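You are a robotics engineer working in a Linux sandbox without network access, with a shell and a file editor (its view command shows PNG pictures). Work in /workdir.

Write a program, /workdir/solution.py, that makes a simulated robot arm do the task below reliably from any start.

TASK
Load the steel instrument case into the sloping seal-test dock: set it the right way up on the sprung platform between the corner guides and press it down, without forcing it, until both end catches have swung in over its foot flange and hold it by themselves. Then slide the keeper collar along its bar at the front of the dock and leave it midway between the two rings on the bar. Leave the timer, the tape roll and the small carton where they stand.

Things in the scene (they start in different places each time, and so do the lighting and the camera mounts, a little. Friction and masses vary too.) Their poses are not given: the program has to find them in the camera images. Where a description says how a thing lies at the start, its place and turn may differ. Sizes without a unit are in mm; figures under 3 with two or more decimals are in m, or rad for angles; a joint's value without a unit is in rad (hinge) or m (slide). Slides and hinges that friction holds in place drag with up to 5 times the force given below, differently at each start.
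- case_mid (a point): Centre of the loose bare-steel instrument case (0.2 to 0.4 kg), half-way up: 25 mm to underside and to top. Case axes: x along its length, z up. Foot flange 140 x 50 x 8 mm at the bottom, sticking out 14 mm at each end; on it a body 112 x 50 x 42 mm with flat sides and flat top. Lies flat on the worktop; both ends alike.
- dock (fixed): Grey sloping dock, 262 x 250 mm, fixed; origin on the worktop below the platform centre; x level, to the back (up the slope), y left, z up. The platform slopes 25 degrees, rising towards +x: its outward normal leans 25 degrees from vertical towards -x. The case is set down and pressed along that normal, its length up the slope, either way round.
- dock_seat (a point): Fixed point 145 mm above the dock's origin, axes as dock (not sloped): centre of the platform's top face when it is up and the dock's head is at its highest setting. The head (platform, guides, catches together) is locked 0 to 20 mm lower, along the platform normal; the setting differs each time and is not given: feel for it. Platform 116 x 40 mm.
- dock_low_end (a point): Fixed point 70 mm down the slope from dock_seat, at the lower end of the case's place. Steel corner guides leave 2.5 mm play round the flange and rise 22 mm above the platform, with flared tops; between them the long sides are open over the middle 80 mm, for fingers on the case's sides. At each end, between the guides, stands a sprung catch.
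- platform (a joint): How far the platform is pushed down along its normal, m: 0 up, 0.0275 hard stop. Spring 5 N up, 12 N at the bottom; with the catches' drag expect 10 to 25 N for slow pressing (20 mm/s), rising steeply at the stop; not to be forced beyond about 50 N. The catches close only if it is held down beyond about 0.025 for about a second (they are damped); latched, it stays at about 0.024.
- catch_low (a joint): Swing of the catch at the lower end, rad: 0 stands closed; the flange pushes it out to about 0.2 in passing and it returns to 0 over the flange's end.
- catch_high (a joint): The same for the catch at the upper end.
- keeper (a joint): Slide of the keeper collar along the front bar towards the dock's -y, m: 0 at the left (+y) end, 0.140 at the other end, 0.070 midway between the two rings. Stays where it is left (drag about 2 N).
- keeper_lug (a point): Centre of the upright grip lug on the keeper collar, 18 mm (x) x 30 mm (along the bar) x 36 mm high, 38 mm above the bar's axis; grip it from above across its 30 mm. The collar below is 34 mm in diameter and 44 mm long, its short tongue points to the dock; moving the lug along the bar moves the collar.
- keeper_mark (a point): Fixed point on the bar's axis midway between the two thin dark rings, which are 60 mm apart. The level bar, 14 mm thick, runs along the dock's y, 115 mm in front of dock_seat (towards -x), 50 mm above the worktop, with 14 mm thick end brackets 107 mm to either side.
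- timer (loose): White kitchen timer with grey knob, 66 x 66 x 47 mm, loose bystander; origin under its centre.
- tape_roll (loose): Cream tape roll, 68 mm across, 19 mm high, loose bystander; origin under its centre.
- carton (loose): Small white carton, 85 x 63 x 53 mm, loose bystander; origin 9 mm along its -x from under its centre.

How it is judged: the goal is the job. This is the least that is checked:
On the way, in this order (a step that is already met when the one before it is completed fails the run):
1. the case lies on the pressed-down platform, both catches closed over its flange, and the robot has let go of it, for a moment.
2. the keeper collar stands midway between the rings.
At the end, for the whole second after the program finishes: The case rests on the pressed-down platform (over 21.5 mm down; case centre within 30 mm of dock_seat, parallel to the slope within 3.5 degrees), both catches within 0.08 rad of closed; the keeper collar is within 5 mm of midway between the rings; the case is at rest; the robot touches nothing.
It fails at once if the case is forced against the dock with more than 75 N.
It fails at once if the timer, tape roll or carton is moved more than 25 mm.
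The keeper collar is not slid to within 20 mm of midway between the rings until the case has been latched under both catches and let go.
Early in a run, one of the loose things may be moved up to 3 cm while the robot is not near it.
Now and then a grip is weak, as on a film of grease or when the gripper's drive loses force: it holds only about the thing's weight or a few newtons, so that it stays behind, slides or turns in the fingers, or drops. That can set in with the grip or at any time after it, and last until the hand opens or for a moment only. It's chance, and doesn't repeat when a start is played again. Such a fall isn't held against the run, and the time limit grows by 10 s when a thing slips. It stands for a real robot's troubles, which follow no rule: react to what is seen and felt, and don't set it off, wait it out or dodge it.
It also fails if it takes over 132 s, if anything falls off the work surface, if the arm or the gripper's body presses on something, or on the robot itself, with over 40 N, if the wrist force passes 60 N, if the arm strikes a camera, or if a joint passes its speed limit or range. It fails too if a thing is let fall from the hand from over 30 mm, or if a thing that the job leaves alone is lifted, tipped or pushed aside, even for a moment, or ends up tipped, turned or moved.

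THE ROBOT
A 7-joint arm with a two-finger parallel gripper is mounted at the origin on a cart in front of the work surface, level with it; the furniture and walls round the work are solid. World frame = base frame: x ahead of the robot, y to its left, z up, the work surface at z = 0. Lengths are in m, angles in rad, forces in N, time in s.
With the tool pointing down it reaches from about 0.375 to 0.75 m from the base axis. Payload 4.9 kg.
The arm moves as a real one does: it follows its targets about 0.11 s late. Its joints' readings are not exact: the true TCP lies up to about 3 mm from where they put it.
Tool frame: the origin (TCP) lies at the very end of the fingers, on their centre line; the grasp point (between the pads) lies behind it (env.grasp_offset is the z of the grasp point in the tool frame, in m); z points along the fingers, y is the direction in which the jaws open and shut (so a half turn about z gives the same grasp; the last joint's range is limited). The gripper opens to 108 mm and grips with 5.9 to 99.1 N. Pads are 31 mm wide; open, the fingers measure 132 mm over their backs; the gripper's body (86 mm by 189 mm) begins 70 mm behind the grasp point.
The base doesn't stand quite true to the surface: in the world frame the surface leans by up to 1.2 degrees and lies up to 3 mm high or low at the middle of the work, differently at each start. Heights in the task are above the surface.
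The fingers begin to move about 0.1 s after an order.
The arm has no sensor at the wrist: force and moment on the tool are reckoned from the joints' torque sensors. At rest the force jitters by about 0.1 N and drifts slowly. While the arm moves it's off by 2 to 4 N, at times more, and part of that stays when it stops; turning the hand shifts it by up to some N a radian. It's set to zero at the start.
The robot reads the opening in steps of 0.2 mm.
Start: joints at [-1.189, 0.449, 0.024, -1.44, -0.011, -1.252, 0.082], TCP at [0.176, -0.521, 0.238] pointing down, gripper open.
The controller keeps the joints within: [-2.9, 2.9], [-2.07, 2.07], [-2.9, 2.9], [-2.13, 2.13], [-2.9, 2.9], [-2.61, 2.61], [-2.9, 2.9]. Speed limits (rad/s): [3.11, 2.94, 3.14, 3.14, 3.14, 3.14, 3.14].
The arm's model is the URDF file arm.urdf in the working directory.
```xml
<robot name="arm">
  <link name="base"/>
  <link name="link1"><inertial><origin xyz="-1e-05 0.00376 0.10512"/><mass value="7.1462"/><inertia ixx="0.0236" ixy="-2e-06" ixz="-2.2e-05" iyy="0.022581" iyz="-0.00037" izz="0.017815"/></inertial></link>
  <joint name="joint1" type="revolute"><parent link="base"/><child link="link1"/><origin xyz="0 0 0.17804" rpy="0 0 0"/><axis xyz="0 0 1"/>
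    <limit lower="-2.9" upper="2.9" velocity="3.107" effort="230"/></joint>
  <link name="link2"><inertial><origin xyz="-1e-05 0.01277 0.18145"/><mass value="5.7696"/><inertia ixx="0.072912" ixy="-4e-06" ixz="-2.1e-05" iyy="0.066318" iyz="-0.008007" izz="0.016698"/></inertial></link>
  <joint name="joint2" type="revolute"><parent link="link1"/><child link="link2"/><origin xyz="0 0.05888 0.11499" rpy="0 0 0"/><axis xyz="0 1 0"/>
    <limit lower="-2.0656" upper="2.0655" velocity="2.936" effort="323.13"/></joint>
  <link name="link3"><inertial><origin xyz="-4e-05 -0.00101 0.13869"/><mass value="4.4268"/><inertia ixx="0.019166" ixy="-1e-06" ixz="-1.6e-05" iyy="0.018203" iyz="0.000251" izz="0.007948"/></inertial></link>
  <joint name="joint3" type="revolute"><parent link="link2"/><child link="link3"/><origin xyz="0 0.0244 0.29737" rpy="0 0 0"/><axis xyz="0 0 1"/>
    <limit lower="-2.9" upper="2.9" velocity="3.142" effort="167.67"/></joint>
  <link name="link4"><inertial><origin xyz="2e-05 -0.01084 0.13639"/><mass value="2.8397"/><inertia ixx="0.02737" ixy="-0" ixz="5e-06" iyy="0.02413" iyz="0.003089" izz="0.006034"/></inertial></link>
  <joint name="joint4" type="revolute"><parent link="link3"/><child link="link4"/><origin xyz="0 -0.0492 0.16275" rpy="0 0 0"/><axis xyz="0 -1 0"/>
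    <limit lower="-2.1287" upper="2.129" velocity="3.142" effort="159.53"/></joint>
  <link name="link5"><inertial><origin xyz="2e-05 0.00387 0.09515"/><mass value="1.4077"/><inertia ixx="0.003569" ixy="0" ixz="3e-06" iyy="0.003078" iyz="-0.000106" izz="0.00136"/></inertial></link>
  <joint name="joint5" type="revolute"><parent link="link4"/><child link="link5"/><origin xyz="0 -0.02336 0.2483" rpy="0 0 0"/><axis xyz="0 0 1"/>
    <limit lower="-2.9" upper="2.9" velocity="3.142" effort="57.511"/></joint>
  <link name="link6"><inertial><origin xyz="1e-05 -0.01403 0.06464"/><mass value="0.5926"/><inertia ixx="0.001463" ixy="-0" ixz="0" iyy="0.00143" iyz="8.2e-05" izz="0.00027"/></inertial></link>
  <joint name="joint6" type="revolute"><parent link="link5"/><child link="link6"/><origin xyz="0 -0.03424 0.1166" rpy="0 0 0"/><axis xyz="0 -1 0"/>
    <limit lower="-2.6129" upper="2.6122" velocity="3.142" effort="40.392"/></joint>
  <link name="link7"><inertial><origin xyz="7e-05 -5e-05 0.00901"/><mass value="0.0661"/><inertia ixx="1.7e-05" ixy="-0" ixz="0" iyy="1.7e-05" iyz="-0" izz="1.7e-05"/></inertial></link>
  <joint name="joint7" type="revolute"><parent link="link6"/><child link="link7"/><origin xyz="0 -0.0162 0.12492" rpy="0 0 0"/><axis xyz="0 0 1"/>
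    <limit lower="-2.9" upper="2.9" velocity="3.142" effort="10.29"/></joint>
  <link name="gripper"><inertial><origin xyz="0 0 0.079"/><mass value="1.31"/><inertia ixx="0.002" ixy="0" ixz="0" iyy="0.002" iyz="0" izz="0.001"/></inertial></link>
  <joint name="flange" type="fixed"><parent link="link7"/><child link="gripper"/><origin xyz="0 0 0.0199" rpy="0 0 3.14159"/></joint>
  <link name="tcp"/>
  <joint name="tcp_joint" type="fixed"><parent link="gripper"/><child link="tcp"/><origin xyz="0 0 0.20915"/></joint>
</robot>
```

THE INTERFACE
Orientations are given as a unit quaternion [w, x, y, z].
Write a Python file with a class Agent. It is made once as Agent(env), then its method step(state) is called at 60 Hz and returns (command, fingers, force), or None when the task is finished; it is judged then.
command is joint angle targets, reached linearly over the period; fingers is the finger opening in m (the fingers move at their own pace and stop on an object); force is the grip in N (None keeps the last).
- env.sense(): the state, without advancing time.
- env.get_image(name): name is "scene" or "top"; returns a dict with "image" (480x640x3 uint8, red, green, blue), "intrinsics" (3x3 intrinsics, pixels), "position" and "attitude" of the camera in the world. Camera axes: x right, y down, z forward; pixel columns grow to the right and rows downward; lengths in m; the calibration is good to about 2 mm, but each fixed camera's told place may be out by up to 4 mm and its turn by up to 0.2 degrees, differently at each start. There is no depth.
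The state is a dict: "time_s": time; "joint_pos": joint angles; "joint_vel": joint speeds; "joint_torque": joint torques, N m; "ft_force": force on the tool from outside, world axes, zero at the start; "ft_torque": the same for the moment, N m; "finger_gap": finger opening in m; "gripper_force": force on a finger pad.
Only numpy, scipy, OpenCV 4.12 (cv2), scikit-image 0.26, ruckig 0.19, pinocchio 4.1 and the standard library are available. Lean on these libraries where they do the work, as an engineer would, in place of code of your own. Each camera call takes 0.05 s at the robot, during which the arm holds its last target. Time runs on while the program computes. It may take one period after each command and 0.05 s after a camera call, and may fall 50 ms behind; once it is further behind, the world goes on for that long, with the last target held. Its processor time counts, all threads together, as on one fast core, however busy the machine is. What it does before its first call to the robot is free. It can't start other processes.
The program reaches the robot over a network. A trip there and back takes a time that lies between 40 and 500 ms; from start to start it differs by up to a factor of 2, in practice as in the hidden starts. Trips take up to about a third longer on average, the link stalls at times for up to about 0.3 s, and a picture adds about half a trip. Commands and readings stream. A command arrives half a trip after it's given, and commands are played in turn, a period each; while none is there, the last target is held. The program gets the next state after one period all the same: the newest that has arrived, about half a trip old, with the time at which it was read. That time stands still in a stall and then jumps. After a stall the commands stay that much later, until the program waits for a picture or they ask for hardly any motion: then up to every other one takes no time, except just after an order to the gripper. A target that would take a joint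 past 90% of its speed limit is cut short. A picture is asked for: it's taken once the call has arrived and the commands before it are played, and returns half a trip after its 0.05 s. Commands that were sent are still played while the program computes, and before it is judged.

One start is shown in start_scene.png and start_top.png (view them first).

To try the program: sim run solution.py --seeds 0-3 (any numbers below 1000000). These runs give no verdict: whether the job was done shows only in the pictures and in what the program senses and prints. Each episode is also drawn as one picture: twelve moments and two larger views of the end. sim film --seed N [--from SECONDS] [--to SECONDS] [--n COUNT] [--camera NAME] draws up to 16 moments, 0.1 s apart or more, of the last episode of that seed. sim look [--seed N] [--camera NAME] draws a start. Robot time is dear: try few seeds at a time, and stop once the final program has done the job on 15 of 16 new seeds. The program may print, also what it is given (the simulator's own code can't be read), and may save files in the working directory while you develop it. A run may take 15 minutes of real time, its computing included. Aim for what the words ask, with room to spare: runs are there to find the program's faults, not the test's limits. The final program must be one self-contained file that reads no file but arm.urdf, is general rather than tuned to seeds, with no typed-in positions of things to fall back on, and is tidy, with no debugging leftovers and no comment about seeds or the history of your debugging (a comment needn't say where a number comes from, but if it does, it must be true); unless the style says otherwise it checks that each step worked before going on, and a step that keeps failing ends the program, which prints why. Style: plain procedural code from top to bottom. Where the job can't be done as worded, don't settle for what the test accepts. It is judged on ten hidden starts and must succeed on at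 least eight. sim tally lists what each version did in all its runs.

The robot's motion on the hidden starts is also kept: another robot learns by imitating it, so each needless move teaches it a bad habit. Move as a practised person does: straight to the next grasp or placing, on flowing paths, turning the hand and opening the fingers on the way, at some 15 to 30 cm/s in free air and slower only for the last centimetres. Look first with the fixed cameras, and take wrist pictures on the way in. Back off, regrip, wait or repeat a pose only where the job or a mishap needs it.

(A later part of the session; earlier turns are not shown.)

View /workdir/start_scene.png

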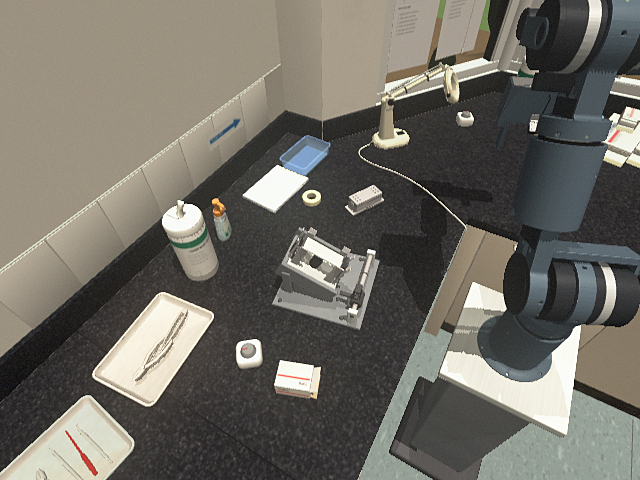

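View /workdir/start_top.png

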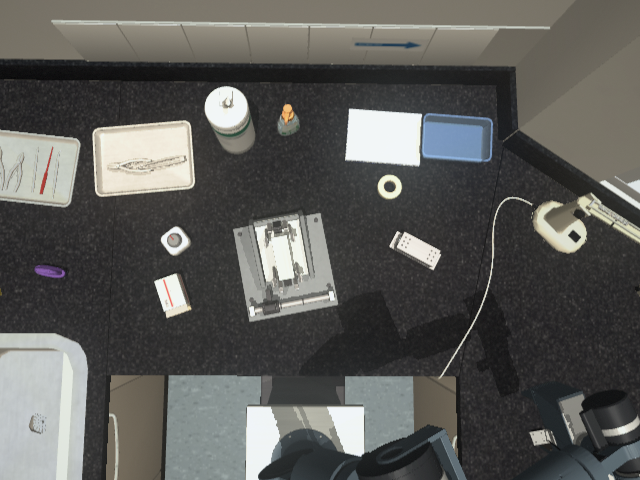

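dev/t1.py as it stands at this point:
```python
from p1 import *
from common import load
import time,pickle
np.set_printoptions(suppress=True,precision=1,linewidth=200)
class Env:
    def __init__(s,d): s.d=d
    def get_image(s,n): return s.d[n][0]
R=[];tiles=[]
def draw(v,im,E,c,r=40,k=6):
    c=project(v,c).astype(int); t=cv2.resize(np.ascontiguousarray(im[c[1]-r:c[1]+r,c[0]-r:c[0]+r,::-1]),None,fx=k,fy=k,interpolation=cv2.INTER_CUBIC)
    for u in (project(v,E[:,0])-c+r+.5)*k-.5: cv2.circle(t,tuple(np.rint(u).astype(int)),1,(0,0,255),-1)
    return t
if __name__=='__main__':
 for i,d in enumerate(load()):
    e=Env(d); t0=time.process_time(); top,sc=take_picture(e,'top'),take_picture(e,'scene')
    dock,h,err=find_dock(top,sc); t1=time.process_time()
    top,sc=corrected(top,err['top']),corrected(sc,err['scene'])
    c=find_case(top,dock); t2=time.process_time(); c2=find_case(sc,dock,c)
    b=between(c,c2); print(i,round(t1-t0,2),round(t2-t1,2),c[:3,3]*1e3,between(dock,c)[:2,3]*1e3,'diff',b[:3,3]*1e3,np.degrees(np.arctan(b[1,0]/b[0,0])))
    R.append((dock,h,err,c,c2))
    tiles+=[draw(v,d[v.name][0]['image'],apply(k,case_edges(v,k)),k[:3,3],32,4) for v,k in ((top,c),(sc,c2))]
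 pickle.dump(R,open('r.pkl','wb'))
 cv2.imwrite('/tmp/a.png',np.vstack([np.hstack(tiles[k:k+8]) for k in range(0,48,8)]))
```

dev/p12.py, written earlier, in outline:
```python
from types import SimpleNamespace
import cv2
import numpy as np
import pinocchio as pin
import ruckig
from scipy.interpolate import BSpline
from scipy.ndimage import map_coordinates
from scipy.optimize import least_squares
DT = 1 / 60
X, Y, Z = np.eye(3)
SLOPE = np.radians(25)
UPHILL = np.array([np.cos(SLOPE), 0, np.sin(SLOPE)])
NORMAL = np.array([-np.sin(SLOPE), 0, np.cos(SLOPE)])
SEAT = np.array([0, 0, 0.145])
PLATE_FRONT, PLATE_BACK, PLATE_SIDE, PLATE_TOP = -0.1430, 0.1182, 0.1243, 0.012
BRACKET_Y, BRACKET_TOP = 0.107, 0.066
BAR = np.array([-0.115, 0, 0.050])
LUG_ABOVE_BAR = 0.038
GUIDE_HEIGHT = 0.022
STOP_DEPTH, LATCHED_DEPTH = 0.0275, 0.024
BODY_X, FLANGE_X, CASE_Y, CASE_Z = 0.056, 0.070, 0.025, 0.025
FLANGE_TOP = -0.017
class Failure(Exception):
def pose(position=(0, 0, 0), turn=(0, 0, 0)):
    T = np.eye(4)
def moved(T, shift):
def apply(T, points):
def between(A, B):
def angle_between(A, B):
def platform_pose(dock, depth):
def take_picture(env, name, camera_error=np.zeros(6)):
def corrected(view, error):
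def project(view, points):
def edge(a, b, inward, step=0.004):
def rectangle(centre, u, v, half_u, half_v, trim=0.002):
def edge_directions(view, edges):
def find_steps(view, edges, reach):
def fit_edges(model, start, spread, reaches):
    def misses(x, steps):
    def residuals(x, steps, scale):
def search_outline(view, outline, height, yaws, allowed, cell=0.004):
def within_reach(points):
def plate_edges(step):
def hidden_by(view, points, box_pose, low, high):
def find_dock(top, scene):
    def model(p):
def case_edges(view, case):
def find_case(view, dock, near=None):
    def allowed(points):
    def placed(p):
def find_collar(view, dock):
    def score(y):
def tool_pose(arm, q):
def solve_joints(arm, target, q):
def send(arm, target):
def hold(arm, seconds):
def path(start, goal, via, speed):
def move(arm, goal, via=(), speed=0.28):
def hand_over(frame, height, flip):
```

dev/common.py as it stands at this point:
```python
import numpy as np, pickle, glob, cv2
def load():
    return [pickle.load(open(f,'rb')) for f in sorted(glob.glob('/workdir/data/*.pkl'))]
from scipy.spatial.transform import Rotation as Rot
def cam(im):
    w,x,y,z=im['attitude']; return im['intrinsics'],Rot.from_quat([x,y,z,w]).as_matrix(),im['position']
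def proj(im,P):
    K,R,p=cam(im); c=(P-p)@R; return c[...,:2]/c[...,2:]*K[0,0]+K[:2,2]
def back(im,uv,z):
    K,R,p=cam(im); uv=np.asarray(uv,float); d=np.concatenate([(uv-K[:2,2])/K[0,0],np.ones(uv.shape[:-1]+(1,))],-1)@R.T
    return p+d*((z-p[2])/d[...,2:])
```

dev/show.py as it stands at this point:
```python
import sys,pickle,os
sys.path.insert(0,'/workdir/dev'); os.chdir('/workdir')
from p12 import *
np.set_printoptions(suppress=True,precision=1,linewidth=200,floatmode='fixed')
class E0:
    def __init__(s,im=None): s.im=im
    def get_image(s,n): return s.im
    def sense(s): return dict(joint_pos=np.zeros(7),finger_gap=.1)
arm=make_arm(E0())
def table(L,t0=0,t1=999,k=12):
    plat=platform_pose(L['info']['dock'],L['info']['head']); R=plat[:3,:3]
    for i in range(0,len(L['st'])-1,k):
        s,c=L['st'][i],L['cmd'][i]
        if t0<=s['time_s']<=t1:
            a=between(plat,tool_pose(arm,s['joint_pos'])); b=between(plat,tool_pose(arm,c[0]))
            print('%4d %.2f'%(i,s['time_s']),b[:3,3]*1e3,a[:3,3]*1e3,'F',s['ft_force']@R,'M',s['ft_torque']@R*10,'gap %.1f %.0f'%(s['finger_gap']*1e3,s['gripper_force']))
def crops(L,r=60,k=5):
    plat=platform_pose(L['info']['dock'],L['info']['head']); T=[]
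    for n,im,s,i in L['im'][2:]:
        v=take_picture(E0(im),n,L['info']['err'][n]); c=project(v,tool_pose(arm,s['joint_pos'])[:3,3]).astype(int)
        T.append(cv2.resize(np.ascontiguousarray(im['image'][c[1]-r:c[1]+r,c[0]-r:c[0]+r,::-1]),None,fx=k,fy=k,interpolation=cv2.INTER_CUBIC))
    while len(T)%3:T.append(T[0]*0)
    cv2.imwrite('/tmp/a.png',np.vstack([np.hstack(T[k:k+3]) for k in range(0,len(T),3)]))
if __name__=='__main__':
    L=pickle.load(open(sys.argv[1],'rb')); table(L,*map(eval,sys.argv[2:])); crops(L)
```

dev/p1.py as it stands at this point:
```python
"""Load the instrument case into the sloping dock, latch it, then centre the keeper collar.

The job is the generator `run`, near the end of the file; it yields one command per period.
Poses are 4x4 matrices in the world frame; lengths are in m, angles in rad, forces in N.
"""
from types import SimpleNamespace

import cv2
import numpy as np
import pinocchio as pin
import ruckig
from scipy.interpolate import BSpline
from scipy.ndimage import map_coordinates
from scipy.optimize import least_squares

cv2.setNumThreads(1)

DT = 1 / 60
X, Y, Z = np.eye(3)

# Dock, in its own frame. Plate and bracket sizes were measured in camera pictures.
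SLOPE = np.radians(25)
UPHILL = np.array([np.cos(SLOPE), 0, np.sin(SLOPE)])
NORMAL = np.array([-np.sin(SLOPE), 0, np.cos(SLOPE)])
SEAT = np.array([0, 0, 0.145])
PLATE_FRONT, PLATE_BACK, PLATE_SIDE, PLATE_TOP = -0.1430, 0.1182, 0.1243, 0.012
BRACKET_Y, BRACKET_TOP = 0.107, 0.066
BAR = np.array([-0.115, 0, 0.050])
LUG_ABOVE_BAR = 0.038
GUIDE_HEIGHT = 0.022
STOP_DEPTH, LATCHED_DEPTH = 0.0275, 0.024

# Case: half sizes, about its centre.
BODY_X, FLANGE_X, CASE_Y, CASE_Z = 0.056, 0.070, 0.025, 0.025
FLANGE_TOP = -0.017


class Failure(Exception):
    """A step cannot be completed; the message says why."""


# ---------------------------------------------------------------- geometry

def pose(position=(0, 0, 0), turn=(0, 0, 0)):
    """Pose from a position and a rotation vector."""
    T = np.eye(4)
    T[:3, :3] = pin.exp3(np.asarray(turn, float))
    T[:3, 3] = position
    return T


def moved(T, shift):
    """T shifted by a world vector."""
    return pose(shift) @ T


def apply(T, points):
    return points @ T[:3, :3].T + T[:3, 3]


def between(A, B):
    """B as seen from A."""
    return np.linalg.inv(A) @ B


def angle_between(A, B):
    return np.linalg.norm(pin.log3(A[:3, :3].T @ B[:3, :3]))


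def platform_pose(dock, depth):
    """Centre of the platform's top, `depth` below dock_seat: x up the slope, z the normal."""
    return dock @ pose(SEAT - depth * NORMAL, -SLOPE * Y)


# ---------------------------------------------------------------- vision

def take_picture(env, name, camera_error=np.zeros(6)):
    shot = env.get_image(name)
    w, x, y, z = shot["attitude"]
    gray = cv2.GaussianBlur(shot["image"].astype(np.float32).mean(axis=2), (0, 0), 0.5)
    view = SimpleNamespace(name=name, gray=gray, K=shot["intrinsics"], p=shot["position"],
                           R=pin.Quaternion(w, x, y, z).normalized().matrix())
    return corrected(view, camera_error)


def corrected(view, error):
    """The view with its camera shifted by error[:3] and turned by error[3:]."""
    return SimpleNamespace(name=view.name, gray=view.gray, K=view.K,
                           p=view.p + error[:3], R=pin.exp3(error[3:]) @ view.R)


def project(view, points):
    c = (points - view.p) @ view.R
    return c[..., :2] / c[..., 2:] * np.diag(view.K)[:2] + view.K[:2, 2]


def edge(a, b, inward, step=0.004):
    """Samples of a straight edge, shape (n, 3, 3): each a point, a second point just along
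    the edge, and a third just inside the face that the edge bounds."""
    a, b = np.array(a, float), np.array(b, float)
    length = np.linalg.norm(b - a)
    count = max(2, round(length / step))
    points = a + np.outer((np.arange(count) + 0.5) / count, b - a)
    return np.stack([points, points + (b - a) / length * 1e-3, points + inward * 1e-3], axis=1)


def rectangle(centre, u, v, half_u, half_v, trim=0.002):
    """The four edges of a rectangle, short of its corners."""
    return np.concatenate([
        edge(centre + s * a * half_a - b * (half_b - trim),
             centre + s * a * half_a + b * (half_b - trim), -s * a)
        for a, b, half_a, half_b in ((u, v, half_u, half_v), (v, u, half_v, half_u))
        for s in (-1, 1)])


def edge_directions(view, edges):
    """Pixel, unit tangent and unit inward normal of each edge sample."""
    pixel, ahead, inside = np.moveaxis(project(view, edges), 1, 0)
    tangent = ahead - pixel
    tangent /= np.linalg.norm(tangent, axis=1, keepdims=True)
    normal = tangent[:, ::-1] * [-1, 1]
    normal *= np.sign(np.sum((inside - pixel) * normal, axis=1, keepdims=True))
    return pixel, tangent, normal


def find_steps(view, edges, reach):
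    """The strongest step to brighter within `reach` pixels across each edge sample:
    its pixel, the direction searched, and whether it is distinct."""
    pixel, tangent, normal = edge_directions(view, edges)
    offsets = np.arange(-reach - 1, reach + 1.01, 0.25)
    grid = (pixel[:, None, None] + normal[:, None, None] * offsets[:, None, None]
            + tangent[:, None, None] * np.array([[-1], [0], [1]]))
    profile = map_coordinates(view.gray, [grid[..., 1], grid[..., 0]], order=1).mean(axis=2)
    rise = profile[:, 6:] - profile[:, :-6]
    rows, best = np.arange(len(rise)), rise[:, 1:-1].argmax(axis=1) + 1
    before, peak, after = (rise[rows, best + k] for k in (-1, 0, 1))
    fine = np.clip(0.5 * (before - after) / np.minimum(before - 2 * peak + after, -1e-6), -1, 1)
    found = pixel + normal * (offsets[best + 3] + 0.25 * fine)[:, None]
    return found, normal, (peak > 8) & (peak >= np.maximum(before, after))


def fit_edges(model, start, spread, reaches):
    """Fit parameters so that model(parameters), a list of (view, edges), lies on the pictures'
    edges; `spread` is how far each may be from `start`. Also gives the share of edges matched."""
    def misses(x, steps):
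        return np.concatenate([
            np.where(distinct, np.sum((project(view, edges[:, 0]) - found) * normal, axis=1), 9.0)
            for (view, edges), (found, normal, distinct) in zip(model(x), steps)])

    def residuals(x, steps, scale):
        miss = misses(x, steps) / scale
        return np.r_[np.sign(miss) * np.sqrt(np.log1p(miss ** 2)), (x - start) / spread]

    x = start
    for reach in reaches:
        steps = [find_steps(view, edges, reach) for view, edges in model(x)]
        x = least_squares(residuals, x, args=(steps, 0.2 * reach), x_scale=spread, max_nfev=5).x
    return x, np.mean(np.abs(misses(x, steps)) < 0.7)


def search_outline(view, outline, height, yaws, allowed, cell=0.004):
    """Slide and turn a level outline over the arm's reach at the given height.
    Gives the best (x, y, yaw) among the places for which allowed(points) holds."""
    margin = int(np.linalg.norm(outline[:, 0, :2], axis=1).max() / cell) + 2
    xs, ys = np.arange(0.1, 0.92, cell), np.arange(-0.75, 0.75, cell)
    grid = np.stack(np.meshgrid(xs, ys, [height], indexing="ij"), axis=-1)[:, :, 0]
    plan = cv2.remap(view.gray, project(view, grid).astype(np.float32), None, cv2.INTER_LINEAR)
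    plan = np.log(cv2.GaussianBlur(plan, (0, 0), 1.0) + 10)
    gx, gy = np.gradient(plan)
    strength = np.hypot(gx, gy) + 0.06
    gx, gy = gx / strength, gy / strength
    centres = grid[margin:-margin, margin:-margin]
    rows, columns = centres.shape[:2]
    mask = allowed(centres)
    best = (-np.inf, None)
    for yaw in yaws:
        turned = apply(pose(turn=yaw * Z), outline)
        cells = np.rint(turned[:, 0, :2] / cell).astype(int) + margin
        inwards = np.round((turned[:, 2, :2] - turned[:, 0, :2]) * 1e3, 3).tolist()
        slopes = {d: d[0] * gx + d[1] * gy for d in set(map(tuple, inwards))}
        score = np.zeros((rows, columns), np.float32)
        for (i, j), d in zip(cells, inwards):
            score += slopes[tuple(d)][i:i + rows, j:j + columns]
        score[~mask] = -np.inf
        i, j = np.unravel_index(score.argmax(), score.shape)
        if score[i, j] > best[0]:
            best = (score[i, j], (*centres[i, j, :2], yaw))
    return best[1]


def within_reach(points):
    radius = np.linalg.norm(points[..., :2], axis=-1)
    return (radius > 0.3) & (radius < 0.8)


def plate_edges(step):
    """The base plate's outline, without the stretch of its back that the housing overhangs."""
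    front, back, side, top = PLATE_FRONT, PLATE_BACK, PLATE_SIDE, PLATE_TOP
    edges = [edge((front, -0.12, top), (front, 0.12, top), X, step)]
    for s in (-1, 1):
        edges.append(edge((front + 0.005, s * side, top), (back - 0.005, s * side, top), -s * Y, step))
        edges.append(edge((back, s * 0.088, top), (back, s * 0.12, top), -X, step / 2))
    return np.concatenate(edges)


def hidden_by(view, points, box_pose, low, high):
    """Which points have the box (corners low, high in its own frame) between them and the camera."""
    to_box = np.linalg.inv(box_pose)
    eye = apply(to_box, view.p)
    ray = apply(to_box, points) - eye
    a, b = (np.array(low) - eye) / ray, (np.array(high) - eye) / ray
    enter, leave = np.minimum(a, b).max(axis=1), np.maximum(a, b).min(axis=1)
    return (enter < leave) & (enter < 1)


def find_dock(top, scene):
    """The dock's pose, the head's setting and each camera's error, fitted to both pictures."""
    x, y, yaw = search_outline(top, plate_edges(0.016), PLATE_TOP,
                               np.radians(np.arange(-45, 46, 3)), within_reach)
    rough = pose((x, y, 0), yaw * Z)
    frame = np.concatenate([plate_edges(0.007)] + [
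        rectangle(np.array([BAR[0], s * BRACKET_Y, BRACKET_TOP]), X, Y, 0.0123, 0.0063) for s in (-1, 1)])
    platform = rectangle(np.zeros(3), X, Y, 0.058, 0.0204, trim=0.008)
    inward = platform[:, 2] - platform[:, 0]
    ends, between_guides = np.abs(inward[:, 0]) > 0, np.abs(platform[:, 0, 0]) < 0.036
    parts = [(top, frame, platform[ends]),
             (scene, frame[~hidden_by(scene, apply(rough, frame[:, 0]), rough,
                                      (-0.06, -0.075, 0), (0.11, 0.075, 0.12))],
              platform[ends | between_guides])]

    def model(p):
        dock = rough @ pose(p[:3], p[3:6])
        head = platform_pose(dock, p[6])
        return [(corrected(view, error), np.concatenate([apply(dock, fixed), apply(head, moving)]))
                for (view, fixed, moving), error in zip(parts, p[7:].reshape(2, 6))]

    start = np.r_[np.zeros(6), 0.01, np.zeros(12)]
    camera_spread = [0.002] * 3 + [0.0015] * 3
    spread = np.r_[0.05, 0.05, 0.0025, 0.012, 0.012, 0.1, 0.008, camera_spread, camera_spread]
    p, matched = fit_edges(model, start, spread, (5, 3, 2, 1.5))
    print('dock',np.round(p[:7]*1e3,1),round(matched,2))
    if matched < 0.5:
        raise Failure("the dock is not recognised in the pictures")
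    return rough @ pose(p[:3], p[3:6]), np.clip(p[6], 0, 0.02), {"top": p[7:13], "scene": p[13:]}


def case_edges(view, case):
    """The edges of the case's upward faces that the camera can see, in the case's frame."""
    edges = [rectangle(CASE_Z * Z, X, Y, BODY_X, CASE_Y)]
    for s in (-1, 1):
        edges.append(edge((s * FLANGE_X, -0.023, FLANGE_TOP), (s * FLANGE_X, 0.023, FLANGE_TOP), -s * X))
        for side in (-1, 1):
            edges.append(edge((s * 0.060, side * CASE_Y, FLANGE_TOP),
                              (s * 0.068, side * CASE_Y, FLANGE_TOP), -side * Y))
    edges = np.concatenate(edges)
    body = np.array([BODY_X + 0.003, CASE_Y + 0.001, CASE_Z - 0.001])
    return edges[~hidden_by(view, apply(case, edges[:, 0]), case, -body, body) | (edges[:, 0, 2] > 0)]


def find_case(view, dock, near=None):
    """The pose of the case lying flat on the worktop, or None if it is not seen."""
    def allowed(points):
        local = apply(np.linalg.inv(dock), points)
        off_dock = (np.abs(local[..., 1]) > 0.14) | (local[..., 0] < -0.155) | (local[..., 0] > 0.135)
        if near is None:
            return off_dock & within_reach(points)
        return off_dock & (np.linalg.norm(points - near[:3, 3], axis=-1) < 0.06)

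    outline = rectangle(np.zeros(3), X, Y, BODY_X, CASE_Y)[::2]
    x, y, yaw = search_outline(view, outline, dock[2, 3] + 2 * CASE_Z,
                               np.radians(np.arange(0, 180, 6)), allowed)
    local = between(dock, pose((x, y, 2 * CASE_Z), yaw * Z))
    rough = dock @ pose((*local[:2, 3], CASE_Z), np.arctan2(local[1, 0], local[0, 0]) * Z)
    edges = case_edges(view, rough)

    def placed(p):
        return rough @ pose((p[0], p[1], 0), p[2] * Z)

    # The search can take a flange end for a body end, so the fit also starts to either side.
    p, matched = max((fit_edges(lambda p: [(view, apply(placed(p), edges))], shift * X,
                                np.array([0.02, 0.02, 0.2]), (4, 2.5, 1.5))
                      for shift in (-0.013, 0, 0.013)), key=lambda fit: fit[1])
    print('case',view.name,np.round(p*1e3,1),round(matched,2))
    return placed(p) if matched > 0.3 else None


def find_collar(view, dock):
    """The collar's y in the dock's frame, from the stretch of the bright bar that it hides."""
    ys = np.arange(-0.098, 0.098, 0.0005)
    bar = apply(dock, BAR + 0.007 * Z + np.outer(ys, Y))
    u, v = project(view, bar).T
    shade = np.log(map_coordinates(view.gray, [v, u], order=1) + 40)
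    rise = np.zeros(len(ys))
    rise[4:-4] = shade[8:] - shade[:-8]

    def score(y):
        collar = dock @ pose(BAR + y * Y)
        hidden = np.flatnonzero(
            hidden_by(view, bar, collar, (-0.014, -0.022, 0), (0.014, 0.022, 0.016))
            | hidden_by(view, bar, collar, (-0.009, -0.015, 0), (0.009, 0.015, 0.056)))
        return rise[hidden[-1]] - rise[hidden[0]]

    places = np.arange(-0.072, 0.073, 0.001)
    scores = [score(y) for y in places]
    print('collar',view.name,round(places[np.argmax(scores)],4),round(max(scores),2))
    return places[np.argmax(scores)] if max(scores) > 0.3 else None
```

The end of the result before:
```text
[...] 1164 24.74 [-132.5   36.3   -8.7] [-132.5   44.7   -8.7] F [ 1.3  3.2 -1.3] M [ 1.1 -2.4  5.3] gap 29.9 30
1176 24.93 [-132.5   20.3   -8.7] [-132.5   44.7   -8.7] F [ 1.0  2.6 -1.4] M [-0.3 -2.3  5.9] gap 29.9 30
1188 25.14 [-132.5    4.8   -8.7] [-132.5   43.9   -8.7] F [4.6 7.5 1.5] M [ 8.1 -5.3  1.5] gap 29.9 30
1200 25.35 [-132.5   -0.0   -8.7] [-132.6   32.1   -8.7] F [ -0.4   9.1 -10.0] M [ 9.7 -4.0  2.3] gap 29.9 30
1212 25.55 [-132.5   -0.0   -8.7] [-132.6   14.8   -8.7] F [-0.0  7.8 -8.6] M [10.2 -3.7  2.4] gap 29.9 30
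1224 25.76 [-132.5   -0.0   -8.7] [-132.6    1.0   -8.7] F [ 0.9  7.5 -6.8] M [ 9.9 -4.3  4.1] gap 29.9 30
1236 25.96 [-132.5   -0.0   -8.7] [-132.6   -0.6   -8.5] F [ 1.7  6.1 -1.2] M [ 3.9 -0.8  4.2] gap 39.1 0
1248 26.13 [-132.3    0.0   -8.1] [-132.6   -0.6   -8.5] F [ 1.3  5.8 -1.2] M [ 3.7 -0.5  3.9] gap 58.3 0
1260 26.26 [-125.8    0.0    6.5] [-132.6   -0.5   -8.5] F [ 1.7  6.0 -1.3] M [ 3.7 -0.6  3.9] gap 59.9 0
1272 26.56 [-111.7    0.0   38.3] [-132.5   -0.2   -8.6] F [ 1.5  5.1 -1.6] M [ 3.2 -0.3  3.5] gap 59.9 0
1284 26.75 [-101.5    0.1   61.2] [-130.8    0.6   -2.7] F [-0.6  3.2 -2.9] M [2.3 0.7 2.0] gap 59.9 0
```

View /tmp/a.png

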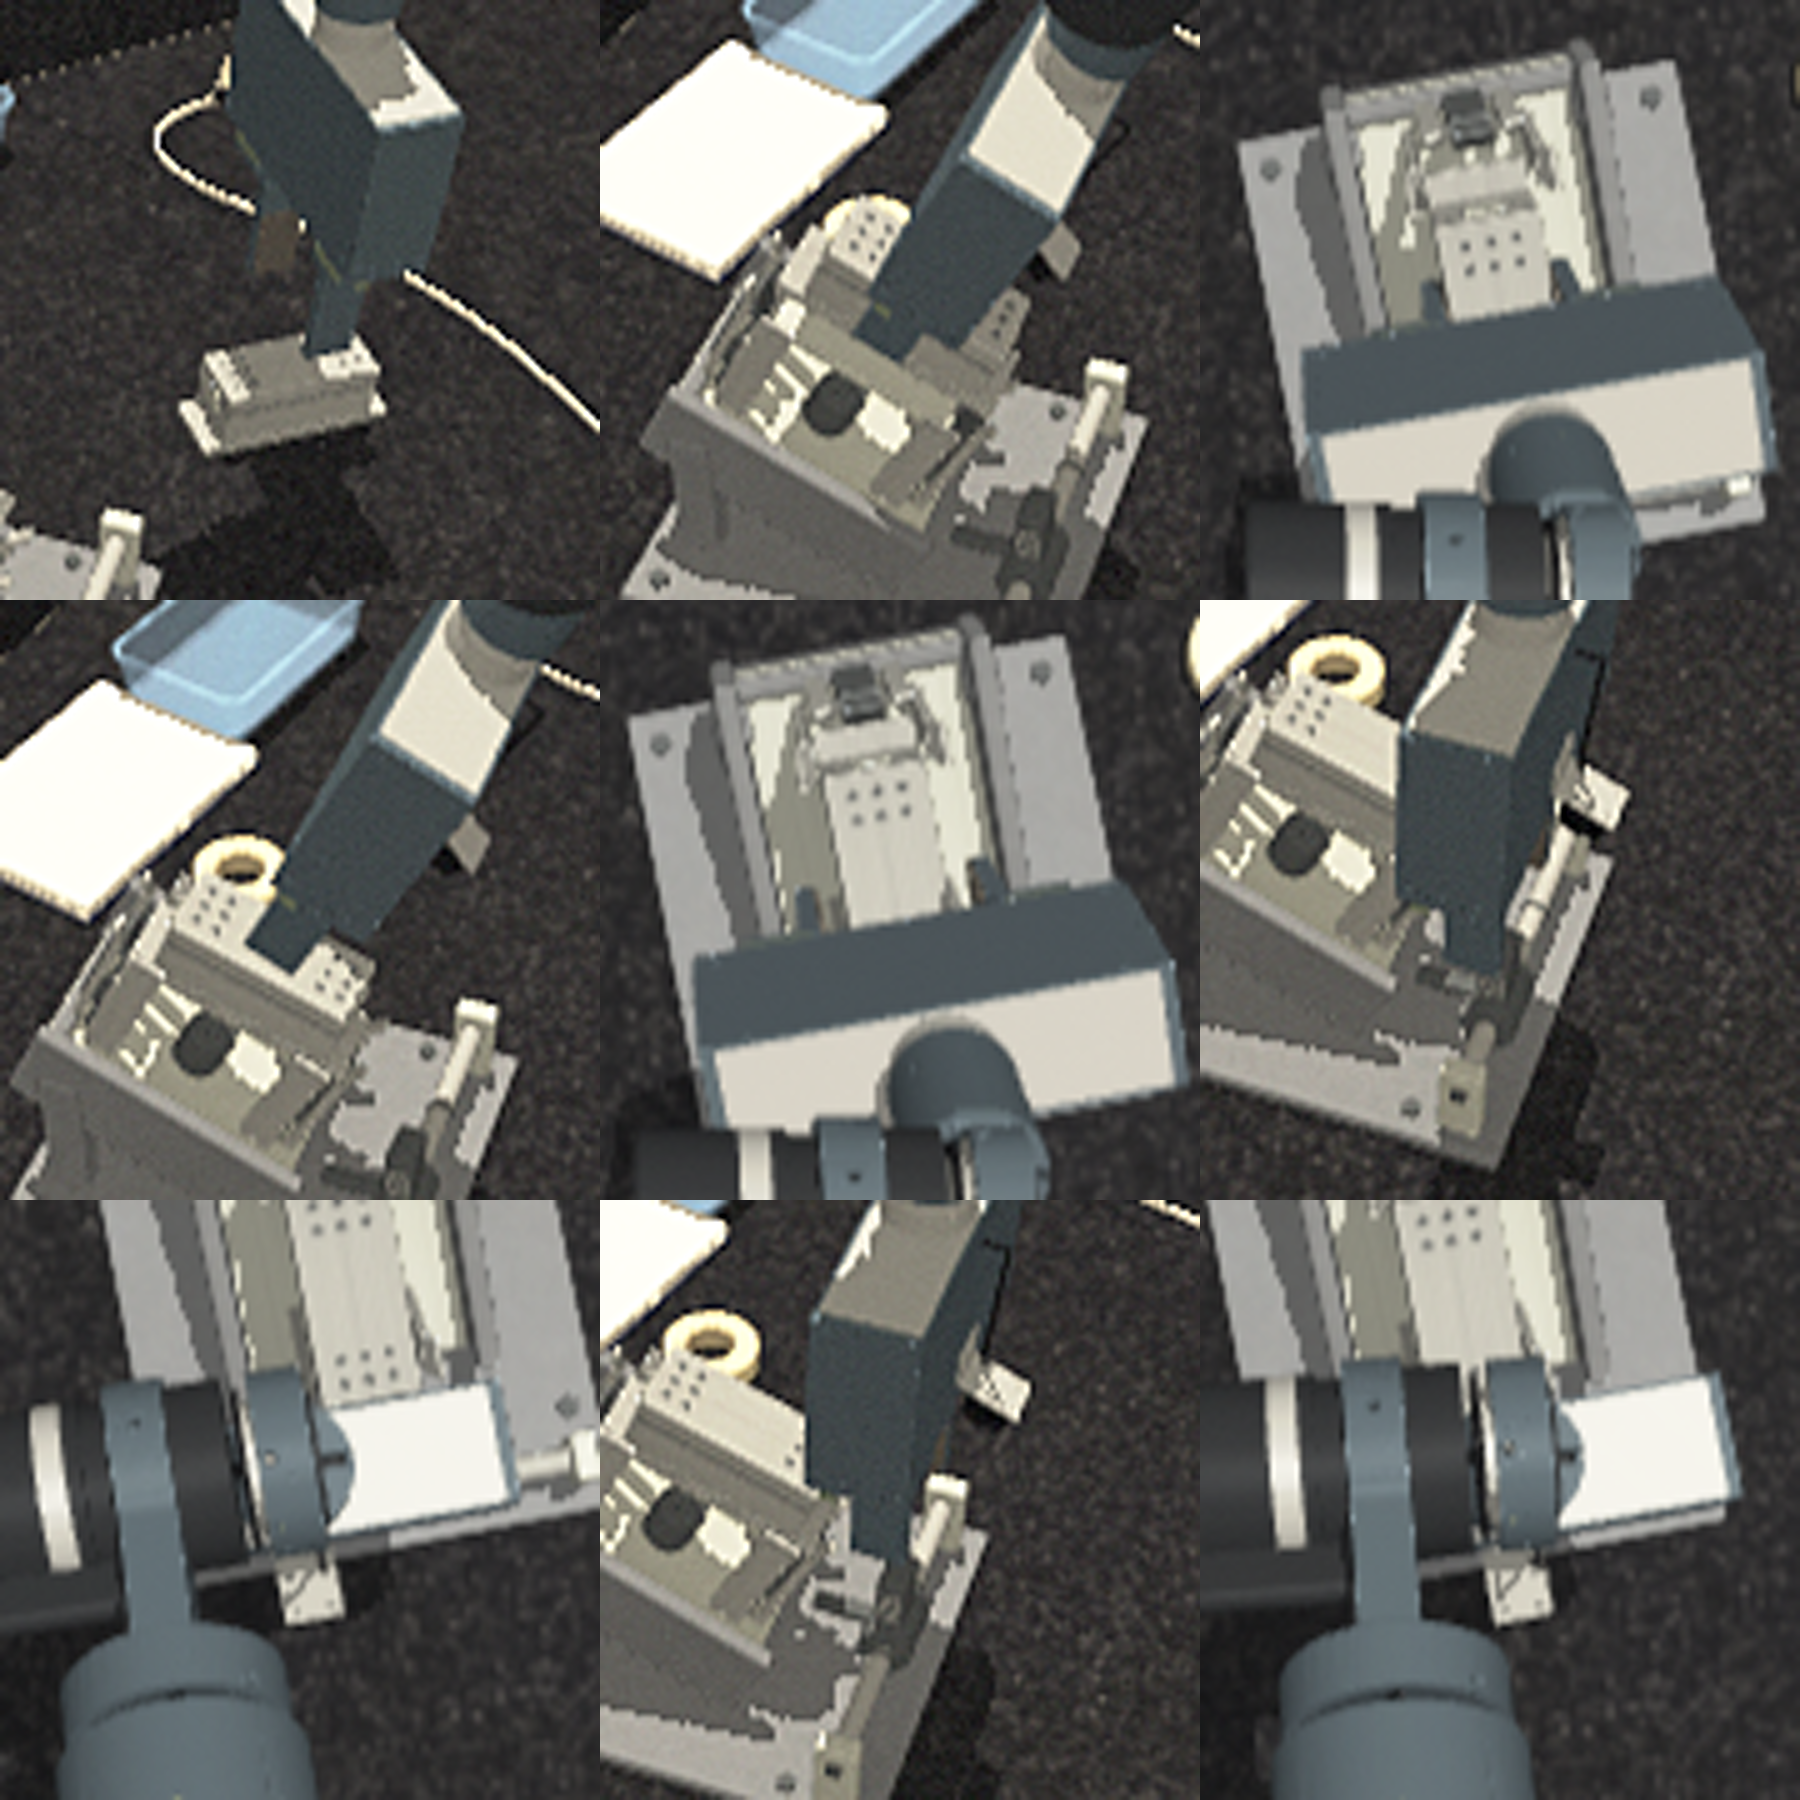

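```bash
cd /workdir/dev; python3 t1.py | grep diff; cat > t4.py <<'E'
from p12 import *
from common import load
from t1 import Env
import pickle
R=pickle.load(open('r.pkl','rb')); D=load()
res=.0002
A,B=np.meshgrid(np.arange(-.08,.0801,res),np.arange(-.04,.0401,res)); P=np.stack([A,B,A*0+.025],-1); out=[]
for n in ('top','scene'):
  acc=0
  for d,(dock,h,err,c,c2) in zip(D,R):
    v=take_picture(Env(d),n,err[n]); k=c if n=='top' else c2
    for f in (0,np.pi):
      acc=acc+cv2.remap(d[n][0]['image'].mean(2).astype('f4'),project(v,apply(k@pose(turn=f*Z),P)).astype('f4'),None,cv2.INTER_CUBIC)/48
  out.append(acc); g=cv2.GaussianBlur(acc,(0,0),4); m=(g==cv2.erode(g,np.ones((21,21))))&(abs(A)<.05)&(abs(B)<.02)&(g<np.median(acc[150:250,300:500])-15)
  print(np.c_[A[m]*1e3,B[m]*1e3,g[m]].round(1))
cv2.imwrite('/tmp/a.png',np.hstack(out))
E
python3 t4.py
```

View /tmp/a.png

```text
0 0.17 0.09 [526.5 -88.3  27.3] [ -79.  -214.6] diff [ 0.5 -0.1  0. ] -0.21106813084085685
1 0.16 0.09 [ 524.7 -179.8   23.3] [ -49.3 -248.3] diff [0. 1. 0.] -0.044467273660343566
2 0.16 0.08 [ 507.9 -318.8   25.3] [-179.5 -305.6] diff [0.6 0.3 0. ] -0.38677147020341096
3 0.18 0.08 [ 465.1 -203.7   22.9] [-255.9 -223.9] diff [ 0.4 -1.2  0. ] -0.3183510858205928
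4 0.15 0.07 [ 486.8 -114.4   21.2] [ -79.3 -263.8] diff [ 0.3 -0.6  0. ] 0.0007990850268299275
5 0.12 0.07 [ 529.4 -163.1   28.7] [ -49.6 -247.6] diff [ 0.7 -1.1  0. ] 0.13778199163281865
6 0.15 0.09 [ 591.1 -337.5   27.8] [  33.8 -379.4] diff [ 2.4 -0.4  0. ] 0.4003715533073597
7 0.16 0.07 [ 401.9 -178.7   19.9] [  -8.7 -355.8] diff [ 0.2 -1.2  0. ] -0.0073993684780235295
8 0.14 0.08 [ 597.2 -193.8   25.1] [  -7.4 -217.6] diff [-0.2  0.3  0. ] -0.22430389692374939
9 0.14 0.08 [ 477.4 -351.1   23.9] [  23.9 -460.8] diff [ 1.  -1.9  0. ] 0.09775186178471891
10 0.17 0.09 [ 539.9 -297.6   28.3] [ -64.8 -443.6] diff [ 1.4  1.4 -0. ] -0.47588149275914615
11 0.18 0.1 [ 408.4 -131.9   26.6] [ -26.6 -224.5] diff [ 0.2 -1.4  0. ] -0.6351447822435624
12 0.16 0.1 [ 536.6 -201.9   29.2] [ -64.  -386.6] diff [ 0.6 -0.8  0. ] 0.06919377433030127
13 0.19 0.1 [ 424.4 -332.4   26.8] [-237.6 -216.2] diff [-0.2 -0.2  0. ] -0.09673777889229299
14 0.18 0.07 [ 376.1 -270.3   28.5] [-118.8 -454.8] diff [ 0.3 -1.7  0. ] -0.11859192807850913
15 0.13 0.07 [ 595.  -335.3   13.4] [ 149.5 -486.8] diff [ 0.5 -0.   0. ] 0.2907313066395849
16 0.13 0.1 [ 507.4 -251.6   31. ] [-229.2 -373.8] diff [-1.2  1.3  0. ] 0.14407766571708877
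17 0.19 0.11 [ 460.5 -340.9   20.5] [  53.9 -337.9] diff [ 0.3 -1.9 -0. ] 0.1682814085044672
18 0.13 0.08 [ 487.2 -278.8   22.4] [-158.7 -390.4] diff [0.2 1.5 0. ] -0.1927408980464367
19 0.15 0.08 [ 486.9 -121.4   22.3] [ -53.2 -318.3] diff [ 0.3 -0.6  0. ] -0.17496854085889027
20 0.14 0.08 [ 455.4 -206.5   33.7] [ -26.3 -256.6] diff [ 0.3 -1.2  0. ] -0.11245326906581926
21 0.15 0.07 [ 563.2 -214.8   30.7] [  -5.9 -325.6] diff [ 1.  -0.5 -0. ] -0.10852556703631532
22 0.12 0.07 [ 490.7 -116.7   26.8] [-102.2 -261.3] diff [0.  0.5 0. ] -0.2240417319798515
23 0.13 0.07 [ 613.3 -271.4   33. ] [ 115.5 -253.4] diff [ 0.3 -0.2  0. ] -0.3394607203394534
[[-45.  -12.  153.5]
 [-33.  -12.  156.1]
 [ 33.  -12.  154.9]
 [ 45.  -12.  155.9]
 [-45.   -0.  155. ]
 [-33.   -0.  153.2]
 [ 33.   -0.  153.2]
 [ 45.   -0.  155. ]
 [-45.   12.  155.9]
 [-33.   12.  154.9]
 [ 33.   12.  156.1]
 [ 45.   12.  153.5]]
[[-44.6 -12.2 157.9]
 [-32.8 -12.2 155.6]
 [ 33.  -12.  159.5]
 [ 44.8 -11.8 159.6]
 [-44.8  -0.  157.1]
 [-32.8  -0.  156.6]
 [ 32.8  -0.  156.6]
 [ 44.8  -0.  157.1]
 [-44.8  11.8 159.6]
 [-33.   12.  159.5]
 [ 32.8  12.2 155.6]
 [ 44.6  12.2 157.9]]
[ WARN:0@3.926] global loadsave.cpp:1063 imwrite_ Unsupported depth image for selected encoder is fallbacked to CV_8U.
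```

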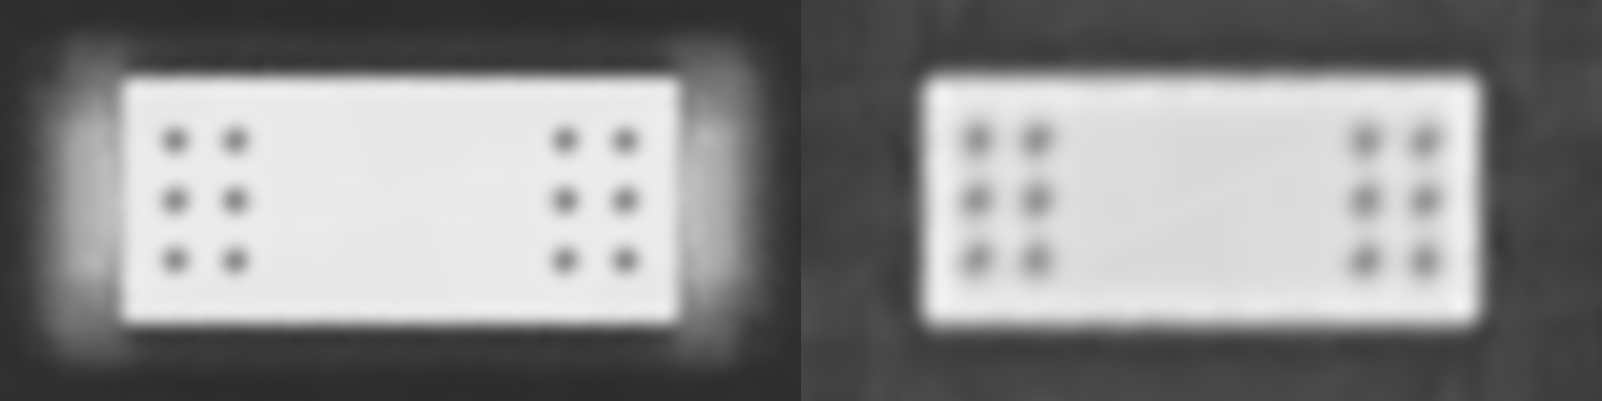

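```bash
cd /workdir/dev; cat >> p1.py <<'E'


def spot_map(view):
    """How much darker each quarter-pixel is than all sides of it; high on the case's vent holes."""
    shade = np.log(cv2.resize(view.gray, None, fx=2, fy=2, interpolation=cv2.INTER_CUBIC).clip(0) + 10)
    ring = np.zeros((9, 9), np.uint8)
    ring[[0, 8, 4, 4, 1, 1, 7, 7], [4, 4, 0, 8, 1, 7, 1, 7]] = 1
    spots = np.clip(cv2.erode(shade, ring) - shade, 0, 0.25) / 0.25
    return cv2.GaussianBlur(spots, (0, 0), 1.0)


def vent_scores(views, maps, points):
    """The spot maps read at world points of shape (n, m, 3), for each view."""
    return np.array([cv2.remap(spots, (2 * project(view, points) + 0.5).astype(np.float32), None, cv2.INTER_LINEAR)
                     for view, spots in zip(views, maps)])


def grid(*axes):
    return np.stack(np.meshgrid(*axes, indexing="ij"), axis=-1).reshape(-1, len(axes))


def steps_to(limit, step):
    count = round(limit / step)
    return np.arange(-count, count + 1) * step


def match_vents(views, maps, guess, shifts, turns, doubt):
    """Of all the shifts and turns of `guess`, in its own frame, the one that puts most vent holes
    on dark spots. doubt(shifts, turn) is the score that a candidate forfeits."""
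    best = (-np.inf,)
    for turn in turns:
        points = apply(guess @ pose(turn=turn), VENTS) + (shifts @ guess[:3, :3].T)[:, None]
        seen = vent_scores(views, maps, points.astype(np.float32))
        score = seen.sum(axis=(0, 2)) - doubt(shifts, turn)
        i = score.argmax()
        if score[i] > best[0]:
            best = (score[i], shifts[i], turn, seen[:, i])
    return best[1:]


def locate_case(views, expected):
    """The pose of the case near where it is expected in the hand or in the dock, or None.
    It may have slid along its length or its height, and turned about its width."""
    def doubt(shifts, turn):
        return 40 * np.linalg.norm(shifts, axis=1) + 3 * np.linalg.norm(turn)

    maps = [spot_map(view) for view in views]
    shifts = grid(steps_to(0.02, 0.002), steps_to(0.01, 0.002), steps_to(0.034, 0.002))
    shift, turn, _ = match_vents(views, maps, expected, shifts, np.outer(steps_to(0.42, 0.06), Y), doubt)
    shifts = shift + grid(*[steps_to(0.0025, 0.0005)] * 3)
    shift, turn, seen = match_vents(views, maps, expected, shifts, turn + np.outer(steps_to(0.06, 0.015), Y), doubt)
    print('vents',np.round(shift*1e3,1),np.round(np.degrees(turn[1]),1),np.round(seen.reshape(-1,6).sum(1),1))
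    return expected @ pose(shift, turn) if np.sort(seen.reshape(-1, 6).sum(axis=1))[-2] > 1.2 else None
E
sed -i 's/^FLANGE_TOP = -0.017/&\nVENTS = np.array([(x, y, CASE_Z) for x in (-0.045, -0.033, 0.033, 0.045) for y in (-0.012, 0, 0.012)])/' p1.py
cat p1.py p2.py > p12.py; cat > t5.py <<'E'
from show import *
import time
L=pickle.load(open(sys.argv[1],'rb')); I=L['info']; plat=platform_pose(I['dock'],I['head'])
V=[take_picture(E0(im),n,I['err'][n]) for n,im,s,i in L['im']]
T=[]
for k in (3,5,7,9):
    t=time.process_time(); c=locate_case(V[k:k+2],plat@pose((.025+(.035 if k==3 else 0))*Z)); print(time.process_time()-t)
    for v in V[k:k+2]:
        u=(project(v,plat[:3,3])*2).astype(int); T.append(cv2.resize(spot_map(v)[u[1]-100:u[1]+100,u[0]-100:u[0]+100]*255,None,fx=2,fy=2))
cv2.imwrite('/tmp/a.png',np.vstack([np.hstack(T[:4]),np.hstack(T[4:])]).astype('u1'))
E
python3 t5.py /workdir/logs/1799217050833.pkl
```

View /tmp/a.png

```text
vents [-1.5  3.0  3.0] 0.0 [1.2 2.2 0.0 3.9]
0.2963861739999998
vents [-1.0  1.5  5.0] 3.4 [1.8 2.8 0.0 3.6]
0.2280703209999997
vents [-0.5  2.0  5.0] 2.6 [0.0 2.8 3.6 3.6]
0.256001677
vents [-0.5  1.5  3.5] 1.7 [0.5 2.9 0.1 3.6]
0.24267656100000012
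```

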